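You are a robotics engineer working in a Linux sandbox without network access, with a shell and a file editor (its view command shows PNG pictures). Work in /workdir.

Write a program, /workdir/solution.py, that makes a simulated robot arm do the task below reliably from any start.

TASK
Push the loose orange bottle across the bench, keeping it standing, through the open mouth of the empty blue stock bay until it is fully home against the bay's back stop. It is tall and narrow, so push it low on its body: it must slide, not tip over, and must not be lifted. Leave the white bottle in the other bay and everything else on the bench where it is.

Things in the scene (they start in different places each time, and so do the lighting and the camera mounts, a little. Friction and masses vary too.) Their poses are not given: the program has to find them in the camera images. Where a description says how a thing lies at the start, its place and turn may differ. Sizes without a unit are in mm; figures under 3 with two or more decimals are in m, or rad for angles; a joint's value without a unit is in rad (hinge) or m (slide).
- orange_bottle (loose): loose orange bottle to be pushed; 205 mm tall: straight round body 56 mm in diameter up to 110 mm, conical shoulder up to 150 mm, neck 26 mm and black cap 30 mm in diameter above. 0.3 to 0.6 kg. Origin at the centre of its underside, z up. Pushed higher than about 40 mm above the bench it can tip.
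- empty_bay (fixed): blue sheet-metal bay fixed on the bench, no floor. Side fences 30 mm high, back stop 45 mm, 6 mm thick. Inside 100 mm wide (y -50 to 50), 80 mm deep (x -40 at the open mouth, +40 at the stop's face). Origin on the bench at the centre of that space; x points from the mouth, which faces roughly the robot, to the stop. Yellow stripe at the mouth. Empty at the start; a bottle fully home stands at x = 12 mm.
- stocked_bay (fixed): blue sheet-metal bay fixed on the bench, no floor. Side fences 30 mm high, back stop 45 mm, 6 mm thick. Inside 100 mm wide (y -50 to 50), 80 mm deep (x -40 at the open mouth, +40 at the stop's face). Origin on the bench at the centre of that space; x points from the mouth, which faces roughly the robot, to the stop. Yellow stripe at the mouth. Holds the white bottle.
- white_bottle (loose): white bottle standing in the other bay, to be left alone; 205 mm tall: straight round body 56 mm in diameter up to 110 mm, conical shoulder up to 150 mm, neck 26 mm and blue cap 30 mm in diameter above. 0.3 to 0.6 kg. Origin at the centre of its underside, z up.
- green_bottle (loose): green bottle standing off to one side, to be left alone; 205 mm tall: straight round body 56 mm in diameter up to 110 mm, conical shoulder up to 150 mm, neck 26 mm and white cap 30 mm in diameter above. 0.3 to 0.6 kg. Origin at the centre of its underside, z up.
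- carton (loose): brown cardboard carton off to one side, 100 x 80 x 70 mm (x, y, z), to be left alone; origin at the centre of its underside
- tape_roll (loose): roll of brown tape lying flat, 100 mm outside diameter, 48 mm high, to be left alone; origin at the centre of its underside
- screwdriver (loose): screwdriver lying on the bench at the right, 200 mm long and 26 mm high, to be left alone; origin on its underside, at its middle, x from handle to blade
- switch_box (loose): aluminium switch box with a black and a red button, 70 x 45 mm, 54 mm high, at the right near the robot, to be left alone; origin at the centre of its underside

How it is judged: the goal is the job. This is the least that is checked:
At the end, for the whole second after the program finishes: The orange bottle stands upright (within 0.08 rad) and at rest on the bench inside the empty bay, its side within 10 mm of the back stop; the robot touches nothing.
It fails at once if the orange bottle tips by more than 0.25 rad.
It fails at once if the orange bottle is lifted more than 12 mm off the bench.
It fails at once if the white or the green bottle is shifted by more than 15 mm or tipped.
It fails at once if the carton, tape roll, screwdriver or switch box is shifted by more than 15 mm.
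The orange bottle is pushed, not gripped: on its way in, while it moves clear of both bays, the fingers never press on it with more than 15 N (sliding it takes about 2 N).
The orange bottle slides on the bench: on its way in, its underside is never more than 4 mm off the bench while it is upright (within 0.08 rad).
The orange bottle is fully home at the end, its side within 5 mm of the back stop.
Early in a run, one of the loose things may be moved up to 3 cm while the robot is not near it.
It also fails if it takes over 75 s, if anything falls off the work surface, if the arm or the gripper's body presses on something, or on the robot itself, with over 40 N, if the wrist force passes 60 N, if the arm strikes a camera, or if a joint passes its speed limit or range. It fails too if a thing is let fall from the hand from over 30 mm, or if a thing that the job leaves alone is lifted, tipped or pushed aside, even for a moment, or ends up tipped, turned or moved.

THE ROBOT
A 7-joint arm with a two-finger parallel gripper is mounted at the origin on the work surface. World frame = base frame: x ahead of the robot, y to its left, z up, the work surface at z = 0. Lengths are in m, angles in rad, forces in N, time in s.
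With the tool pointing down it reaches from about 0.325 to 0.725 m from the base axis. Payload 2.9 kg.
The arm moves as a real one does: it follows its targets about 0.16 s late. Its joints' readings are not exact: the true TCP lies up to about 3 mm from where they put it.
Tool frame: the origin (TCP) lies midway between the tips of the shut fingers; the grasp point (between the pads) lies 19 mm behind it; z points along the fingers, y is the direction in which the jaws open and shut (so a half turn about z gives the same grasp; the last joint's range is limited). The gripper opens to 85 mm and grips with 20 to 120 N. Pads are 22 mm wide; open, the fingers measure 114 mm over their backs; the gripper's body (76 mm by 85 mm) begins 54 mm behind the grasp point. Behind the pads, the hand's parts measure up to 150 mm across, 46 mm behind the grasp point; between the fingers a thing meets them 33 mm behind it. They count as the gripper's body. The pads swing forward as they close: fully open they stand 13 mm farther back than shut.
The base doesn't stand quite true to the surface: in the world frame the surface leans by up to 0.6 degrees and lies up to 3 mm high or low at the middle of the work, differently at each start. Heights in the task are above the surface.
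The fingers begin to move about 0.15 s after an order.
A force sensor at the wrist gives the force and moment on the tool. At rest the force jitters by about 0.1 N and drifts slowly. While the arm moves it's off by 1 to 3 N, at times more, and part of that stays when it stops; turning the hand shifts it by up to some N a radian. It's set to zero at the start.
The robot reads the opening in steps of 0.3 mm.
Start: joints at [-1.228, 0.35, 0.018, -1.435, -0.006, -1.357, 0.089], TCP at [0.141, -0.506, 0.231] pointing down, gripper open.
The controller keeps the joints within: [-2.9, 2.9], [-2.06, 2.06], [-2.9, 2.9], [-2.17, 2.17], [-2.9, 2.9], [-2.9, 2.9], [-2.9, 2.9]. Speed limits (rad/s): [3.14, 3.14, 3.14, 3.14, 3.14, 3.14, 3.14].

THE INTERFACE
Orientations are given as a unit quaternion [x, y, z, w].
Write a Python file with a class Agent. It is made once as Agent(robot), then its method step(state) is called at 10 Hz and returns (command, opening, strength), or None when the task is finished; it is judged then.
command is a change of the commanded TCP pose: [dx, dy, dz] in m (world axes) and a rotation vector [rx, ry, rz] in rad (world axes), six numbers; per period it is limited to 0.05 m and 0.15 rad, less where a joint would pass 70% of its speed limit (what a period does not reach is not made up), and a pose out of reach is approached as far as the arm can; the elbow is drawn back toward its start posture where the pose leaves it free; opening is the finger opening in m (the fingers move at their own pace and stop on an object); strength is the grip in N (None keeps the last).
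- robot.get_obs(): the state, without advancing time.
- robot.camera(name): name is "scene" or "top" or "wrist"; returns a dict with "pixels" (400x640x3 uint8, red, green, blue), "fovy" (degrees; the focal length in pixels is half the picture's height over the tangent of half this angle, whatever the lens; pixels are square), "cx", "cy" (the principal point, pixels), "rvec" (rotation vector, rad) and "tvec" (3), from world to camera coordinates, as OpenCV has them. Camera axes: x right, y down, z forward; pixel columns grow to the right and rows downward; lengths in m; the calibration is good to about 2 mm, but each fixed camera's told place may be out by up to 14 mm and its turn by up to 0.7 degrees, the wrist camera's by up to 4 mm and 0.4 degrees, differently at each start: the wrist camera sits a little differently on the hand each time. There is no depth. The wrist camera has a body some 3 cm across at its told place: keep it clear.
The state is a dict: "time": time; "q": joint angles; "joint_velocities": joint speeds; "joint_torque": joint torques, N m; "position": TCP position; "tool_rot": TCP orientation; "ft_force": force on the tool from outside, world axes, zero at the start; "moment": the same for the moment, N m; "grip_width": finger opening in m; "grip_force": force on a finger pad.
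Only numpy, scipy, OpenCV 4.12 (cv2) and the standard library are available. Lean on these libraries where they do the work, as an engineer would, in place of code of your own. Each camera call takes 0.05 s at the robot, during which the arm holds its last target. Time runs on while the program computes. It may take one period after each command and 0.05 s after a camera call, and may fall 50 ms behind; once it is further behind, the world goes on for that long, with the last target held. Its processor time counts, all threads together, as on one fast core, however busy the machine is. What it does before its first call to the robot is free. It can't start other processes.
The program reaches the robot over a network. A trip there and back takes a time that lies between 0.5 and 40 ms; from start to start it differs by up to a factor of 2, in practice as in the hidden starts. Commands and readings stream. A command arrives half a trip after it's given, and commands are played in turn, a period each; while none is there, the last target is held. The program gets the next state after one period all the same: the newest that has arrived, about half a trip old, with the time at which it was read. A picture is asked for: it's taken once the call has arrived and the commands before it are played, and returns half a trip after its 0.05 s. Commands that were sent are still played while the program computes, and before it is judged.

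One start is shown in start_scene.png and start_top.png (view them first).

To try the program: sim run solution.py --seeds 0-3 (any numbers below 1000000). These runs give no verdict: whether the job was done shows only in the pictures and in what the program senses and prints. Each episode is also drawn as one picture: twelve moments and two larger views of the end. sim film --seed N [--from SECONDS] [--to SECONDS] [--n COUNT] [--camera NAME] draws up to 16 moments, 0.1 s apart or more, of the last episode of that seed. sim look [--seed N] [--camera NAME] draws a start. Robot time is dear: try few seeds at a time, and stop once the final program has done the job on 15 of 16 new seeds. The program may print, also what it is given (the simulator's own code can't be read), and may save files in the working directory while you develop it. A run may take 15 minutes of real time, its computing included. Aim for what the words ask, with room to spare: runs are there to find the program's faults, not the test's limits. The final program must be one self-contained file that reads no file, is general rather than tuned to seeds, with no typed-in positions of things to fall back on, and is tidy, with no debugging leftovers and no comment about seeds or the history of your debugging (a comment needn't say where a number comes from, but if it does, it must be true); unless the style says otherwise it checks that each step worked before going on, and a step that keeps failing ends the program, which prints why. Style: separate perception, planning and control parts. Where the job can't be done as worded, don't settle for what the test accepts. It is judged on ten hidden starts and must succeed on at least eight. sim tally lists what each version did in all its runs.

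View /workdir/start_scene.png

View /workdir/start_top.png

```bash
cd /workdir; ls -la; sim --help; sim run --help; sim look --help; sim film --help; python3 -V; nproc
```

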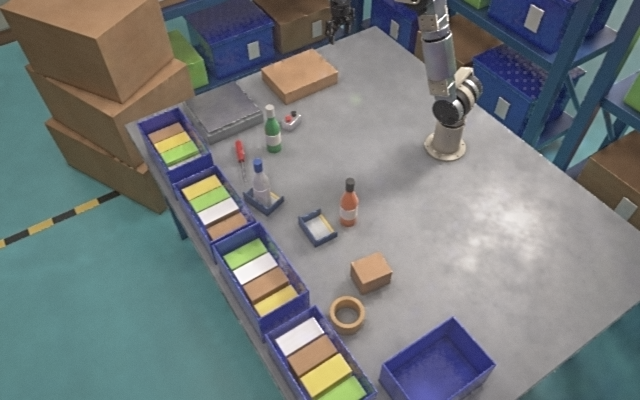

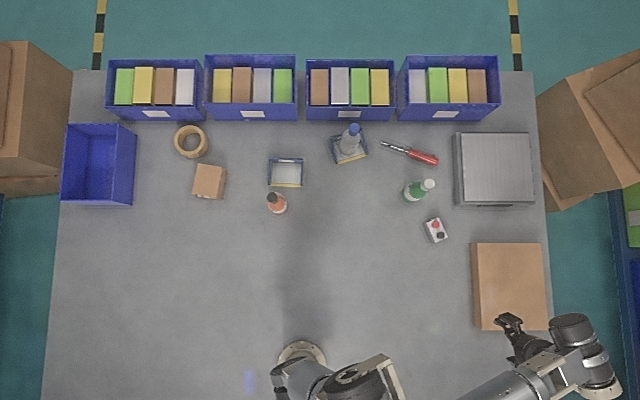

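```text
total 716
drwxr-xr-x  3 agent agent   4096 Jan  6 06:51 .
drwxr-xr-x 23 root  root    4096 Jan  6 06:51 ..
drwxr-xr-x  2 agent agent   4096 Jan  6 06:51 pics
-rw-r--r--  1 agent agent 356422 Jan  1  1970 start_scene.png
-rw-r--r--  1 agent agent 357426 Jan  1  1970 start_top.png
usage: sim [-h] {run,look,film,tally} ...

positional arguments:
  {run,look,film,tally}

options:
  -h, --help            show this help message and exit
usage: sim run [-h] [--seeds SEEDS] [--film] program

positional arguments:
  program

options:
  -h, --help     show this help message and exit
  --seeds SEEDS
  --film
usage: sim look [-h] [--seed SEED] [--camera CAMERA]

options:
  -h, --help       show this help message and exit
  --seed SEED
  --camera CAMERA
usage: sim film [-h] [--seed SEED] [--from START] [--to STOP] [--n N]
                [--camera CAMERA]

options:
  -h, --help       show this help message and exit
  --seed SEED
  --from START
  --to STOP
  --n N
  --camera CAMERA
Python 3.13.15
4
```

```bash
cd /workdir; for s in 1 2 3 4 5 6; do sim look --seed $s --camera top; done; sim look --seed 1 --camera wrist; ls pics; python3 -c "import cv2,scipy;print(cv2.__version__,scipy.__version__)"; pip list 2>/dev/null
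```

```text
picture: /workdir/pics/look_1.png
picture: /workdir/pics/look_2.png
picture: /workdir/pics/look_3.png
picture: /workdir/pics/look_4.png
picture: /workdir/pics/look_5.png
picture: /workdir/pics/look_6.png
picture: /workdir/pics/look_7.png
look_1.png
look_2.png
look_3.png
look_4.png
look_5.png
look_6.png
look_7.png
4.12.0 1.16.1
```

```bash
cd /workdir; python3 -c "
import cv2,numpy as np
im=[cv2.imread(f'pics/look_{i}.png') for i in range(1,8)]
print([i.shape for i in im])
cv2.imwrite('m.png',np.vstack([np.hstack(im[i:i+2]) for i in (0,2,4)]))"
```

View /workdir/m.png

View /workdir/pics/look_7.png

```text
[(400, 640, 3), (400, 640, 3), (400, 640, 3), (400, 640, 3), (400, 640, 3), (400, 640, 3), (400, 640, 3)]
```

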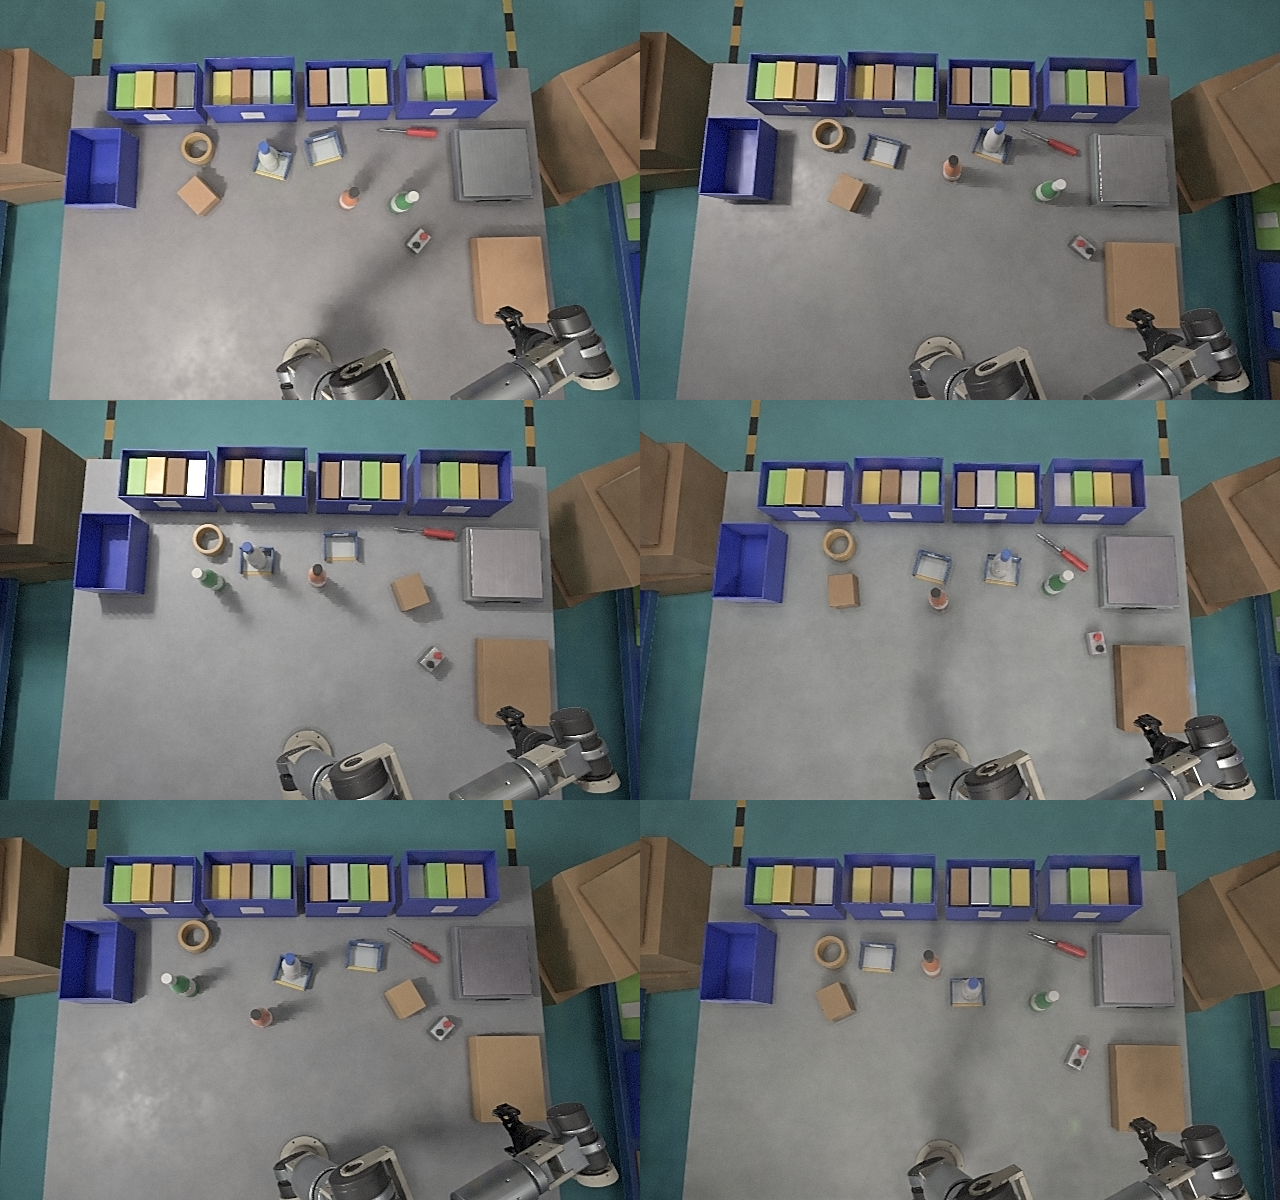

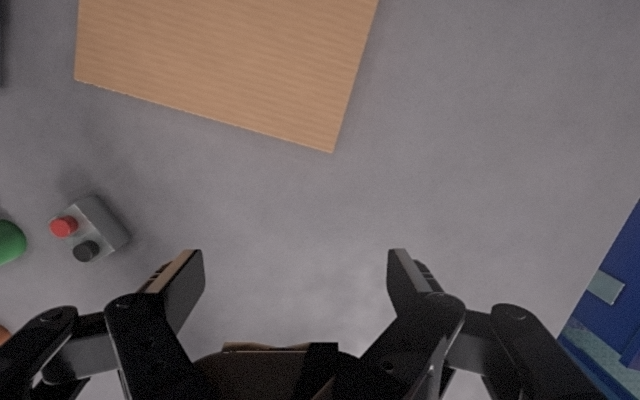

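```bash
cd /workdir; for s in $(seq 7 30); do sim look --seed $s --camera top >/dev/null; done; python3 -c "
import cv2,numpy as np
im=[cv2.imread(f'pics/look_{i}.png')[100:280,140:480] for i in range(8,32)]
for k,i in enumerate(im): cv2.putText(i,str(k+7),(5,170),0,0.6,(0,0,255),2)
cv2.imwrite('m.png',np.vstack([np.hstack(im[i:i+4]) for i in range(0,24,4)]))"; sim tally
```

View /workdir/m.png

```text
no runs yet
```

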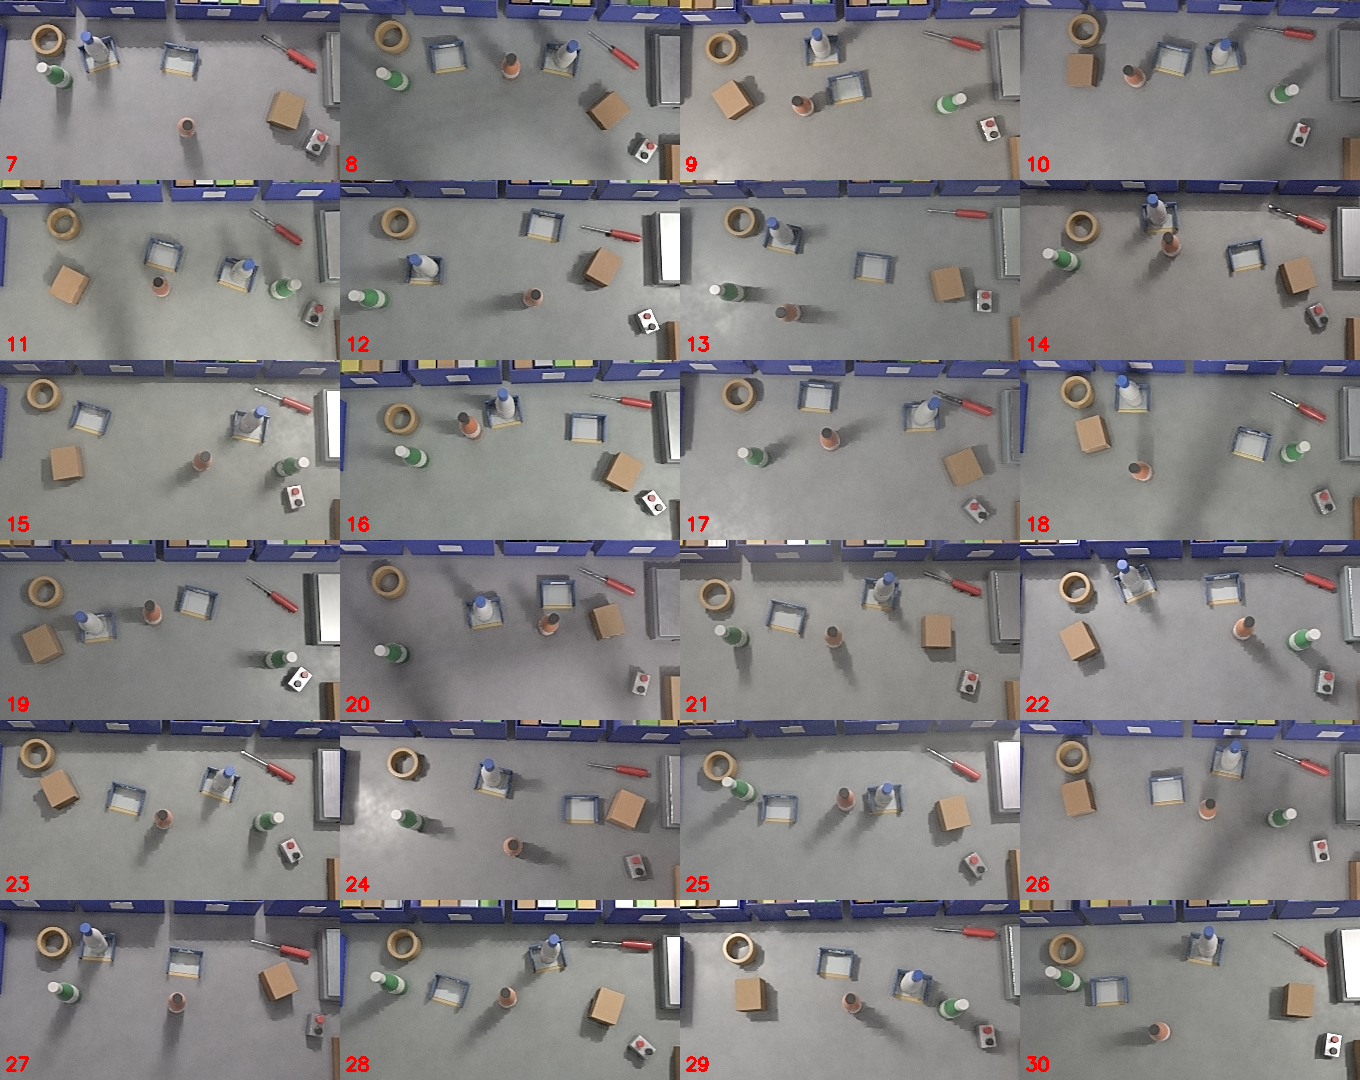

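```bash
mkdir -p /workdir/dev/data; cd /workdir; cat > dev/probe.py <<'E'
import numpy as np, pickle, time
from scipy.spatial.transform import Rotation as R
def pose(az,tilt,flip=0):
    u=np.array([np.cos(az),np.sin(az),0]); z=u*np.sin(tilt)+np.array([0,0,-np.cos(tilt)])
    y=np.cross(u,[0,0,1.]); y=-y if flip else y
    return R.from_matrix(np.c_[np.cross(y,z),y,z])
class Agent:
    def __init__(s,robot):
        s.r=robot; s.log=[]; s.pics=[]; s.g=s.run()
    def snap(s,names=('top','scene','wrist')):
        s.pics.append((s.r.get_obs(),{n:s.r.camera(n) for n in names}))
    def go(s,p,r,w,T):
        n=int(T*10); p0,r0=s.p.copy(),s.R; dv=(r*r0.inv()).as_rotvec(); a0=0
        for i in range(1,n+1):
            a=(1-np.cos(np.pi*i/n))/2
            yield (np.r_[(np.array(p)-p0)*(a-a0),dv*(a-a0)],w,None); a0=a
        s.p=np.array(p,float); s.R=r
        for i in range(6): yield (np.zeros(6),w,None)
    def run(s):
        st=s.st; s.p=np.array(st['position']); s.R=R.from_quat(st['tool_rot'])
        s.snap(); print(st); print(s.R.as_matrix())
        c=s.pics[0][1]['wrist']; Rc=R.from_rotvec(c['rvec']).as_matrix(); C=-Rc.T@c['tvec']
        M=s.R.as_matrix(); off=M.T@(C-s.p); print('cam in tool',off,M.T@Rc.T,c['fovy'])
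        flip=0 if (pose(-1.3,0,0)*s.R.inv()).magnitude()<1.57 else 1
        print('flip',flip)
        yield from s.go(s.p+[0,0,.1],s.R,.085,1)
        yield from s.go([.42,-.25,.33],pose(-.5,0,flip),.085,2); s.snap()
        yield from s.go([.48,0,.30],pose(0,0,flip),.04,2); s.snap()
        yield from s.go([.45,0,.28],pose(0,.7,flip),.04,2); s.snap()
        yield from s.go([.40,0,.28],pose(1.57,.7,flip),.0,2.5); s.snap()
        yield from s.go([.40,0,.28],pose(1.57,1.5,flip),.045,2); s.snap()
        yield from s.go([.40,0,.28],pose(1.57,.7,flip),.045,1.5)
        yield from s.go([.45,0,.28],pose(2.6,.6,flip),.045,2.5); s.snap()
        yield from s.go([.45,0,.28],pose(1.,.3,flip),.045,2.5)
        yield from s.go([.40,0,.28],pose(-1.57,.7,flip),.03,3); s.snap()
    def step(s,st):
        s.st=st; s.log.append(dict(st))
        c=next(s.g,None); s.log[-1]['cmd']=c
        if c is None: pickle.dump((s.log,s.pics),open('/workdir/dev/data/probe.pkl','wb'))
        return c
E
sim run dev/probe.py --seeds 6
```

```text
seed 6: ran (30.49 s)
  peaks (forces smoothed over 0.04 s; joint_speed as a share of its limit): {'wrist_N': 1.69, 'joint_speed': 0.58}
  printed:
    {'time': 0.0, 'q': array([-1.23226879e+00,  3.54652622e-01,  2.21825184e-02, -1.43477172e+00,
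           -1.14117379e-03, -1.35733439e+00,  9.05354870e-02]), 'joint_velocities': array([-0.00039063, -0.00031905, -0.00053059,  0.0013348 ,  0.00013307,
           -0.00059664, -0.000258  ]), 'joint_torque': array([-1.84388213e-01, -2.32054764e+01, -1.38771477e+00,  1.72550654e+01,
           -1.15554932e+00, -5.09840071e-02,  3.38503888e-03]), 'position': array([ 0.14233528, -0.5053475 ,  0.22821199]), 'tool_rot': array([ 7.95558425e-01, -6.05862591e-01, -4.02440713e-04, -4.14156761e-03]), 'ft_force': array([0., 0., 0.]), 'moment': array([0.00597639, 0.00217487, 0.00277189]), 'grip_force': 0.0, 'grip_width': 0.085536}
    [[ 0.26586072 -0.96400151  0.00437811]
     [-0.96399484 -0.26582674  0.00707737]
     [-0.00565877 -0.00610207 -0.99996537]]
    cam in tool [ 0.06933771  0.00705285 -0.14259186] [[ 7.53194020e-04 -9.61999806e-01 -2.73049089e-01]
     [ 9.99999706e-01  7.64346933e-04  6.55274028e-05]
     [ 1.45666885e-04 -2.73049058e-01  9.62000099e-01]] 66.33845088724907
    flip 0
seed 6 drawn, picture: /workdir/pics/film_1_6.png
1 run
```

View /workdir/pics/film_1_6.png

```bash
cd /workdir; cat > dev/v.py <<'E'
import pickle,numpy as np,cv2
from scipy.spatial.transform import Rotation as R
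np.set_printoptions(precision=4,suppress=True,linewidth=160)
log,pics=pickle.load(open('dev/data/probe.pkl','rb'))
for st,c in pics:
    print(st['q'],st['position'],st['grip_width'],st['ft_force'])
for n,c in pics[0][1].items():
    Rc=R.from_rotvec(c['rvec']).as_matrix(); print(n,c.keys(),c['fovy'],c['cx'],c['cy'],-Rc.T@c['tvec'],Rc)
cv2.imwrite('m.png',np.vstack([np.hstack([c[n]['pixels'] for n in c]) for st,c in pics[1:5]])[...,::-1])
cv2.imwrite('m2.png',np.vstack([np.hstack([c[n]['pixels'] for n in c]) for st,c in pics[5:]])[...,::-1])
E
python3 dev/v.py
```

View /workdir/m.png

View /workdir/m2.png

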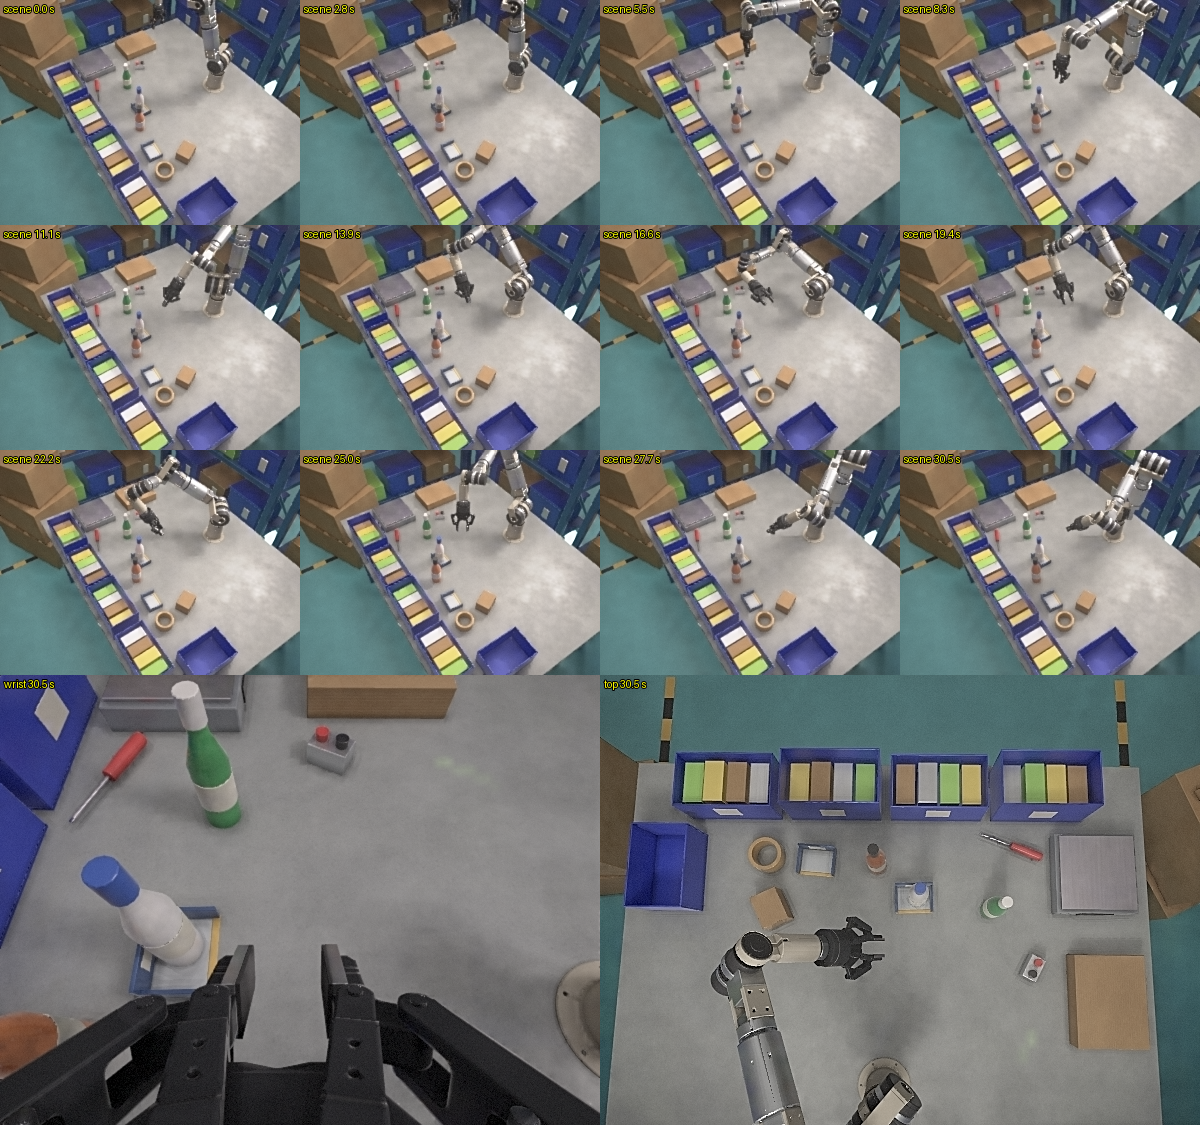

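```text
[-1.2323  0.3547  0.0222 -1.4348 -0.0011 -1.3573  0.0905] [ 0.1423 -0.5053  0.2282] 0.085536 [0. 0. 0.]
[-0.6366  0.1975  0.2408 -1.3667 -0.0563 -1.578   0.0968] [ 0.4182 -0.2513  0.3332] 0.084942 [-0.2011  0.1721 -0.1171]
[-0.1017  0.1778  0.2392 -1.4687 -0.0519 -1.4955  0.1351] [ 0.4787 -0.0014  0.3031] 0.040095 [-0.5003  0.1423  0.2605]
[ 0.6748 -0.2948 -0.3808 -2.1702 -0.5097 -0.6162  0.5997] [ 0.4481 -0.0011  0.2852] 0.040095 [-0.3349  0.129   0.1786]
[ 1.8185 -0.8081 -1.2696 -1.6134 -0.1664 -1.4079 -1.074 ] [ 0.3983 -0.0007  0.284 ] 0.0 [-0.3274 -0.5017 -0.1708]
[ 1.7531 -1.3245 -1.3381 -1.6497  0.1338 -1.2689 -1.3356] [ 0.3978 -0.0005  0.2842] 0.045144000000000004 [-0.3278 -0.2315  0.2377]
[ 2.5046 -0.9945 -1.3467 -1.0925 -0.4498 -2.1429 -1.6468] [ 0.4481 -0.0006  0.2847] 0.045144000000000004 [-0.2579 -0.117   0.0962]
[ 0.8663  0.2728 -0.3842 -1.7107 -0.5032 -1.5454  2.1557] [0.398  0.0006 0.2832] 0.029997 [-0.0313 -0.1303 -0.1721]
top dict_keys(['pixels', 'fovy', 'cx', 'cy', 'rvec', 'tvec']) 58.24017323801565 314.0100977539555 193.6057509920116 [ 0.4035 -0.0401  1.1858] [[ 0.0158 -0.9999  0.0054]
 [-0.9936 -0.0164 -0.1119]
 [ 0.112  -0.0036 -0.9937]]
scene dict_keys(['pixels', 'fovy', 'cx', 'cy', 'rvec', 'tvec']) 43.195535300084 318.9541328514112 194.55847573369851 [1.1155 0.8838 1.4036] [[-0.8443  0.5359  0.0054]
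 [ 0.4197  0.6674 -0.6152]
 [-0.3333 -0.5171 -0.7884]]
wrist dict_keys(['pixels', 'fovy', 'cx', 'cy', 'rvec', 'tvec']) 66.33845088724907 315.0192679745904 195.6749307308611 [ 0.1533 -0.5751  0.3704] [[-0.9638 -0.2666 -0.0063]
 [-0.2577  0.9252  0.2785]
 [-0.0684  0.27   -0.9604]]
```

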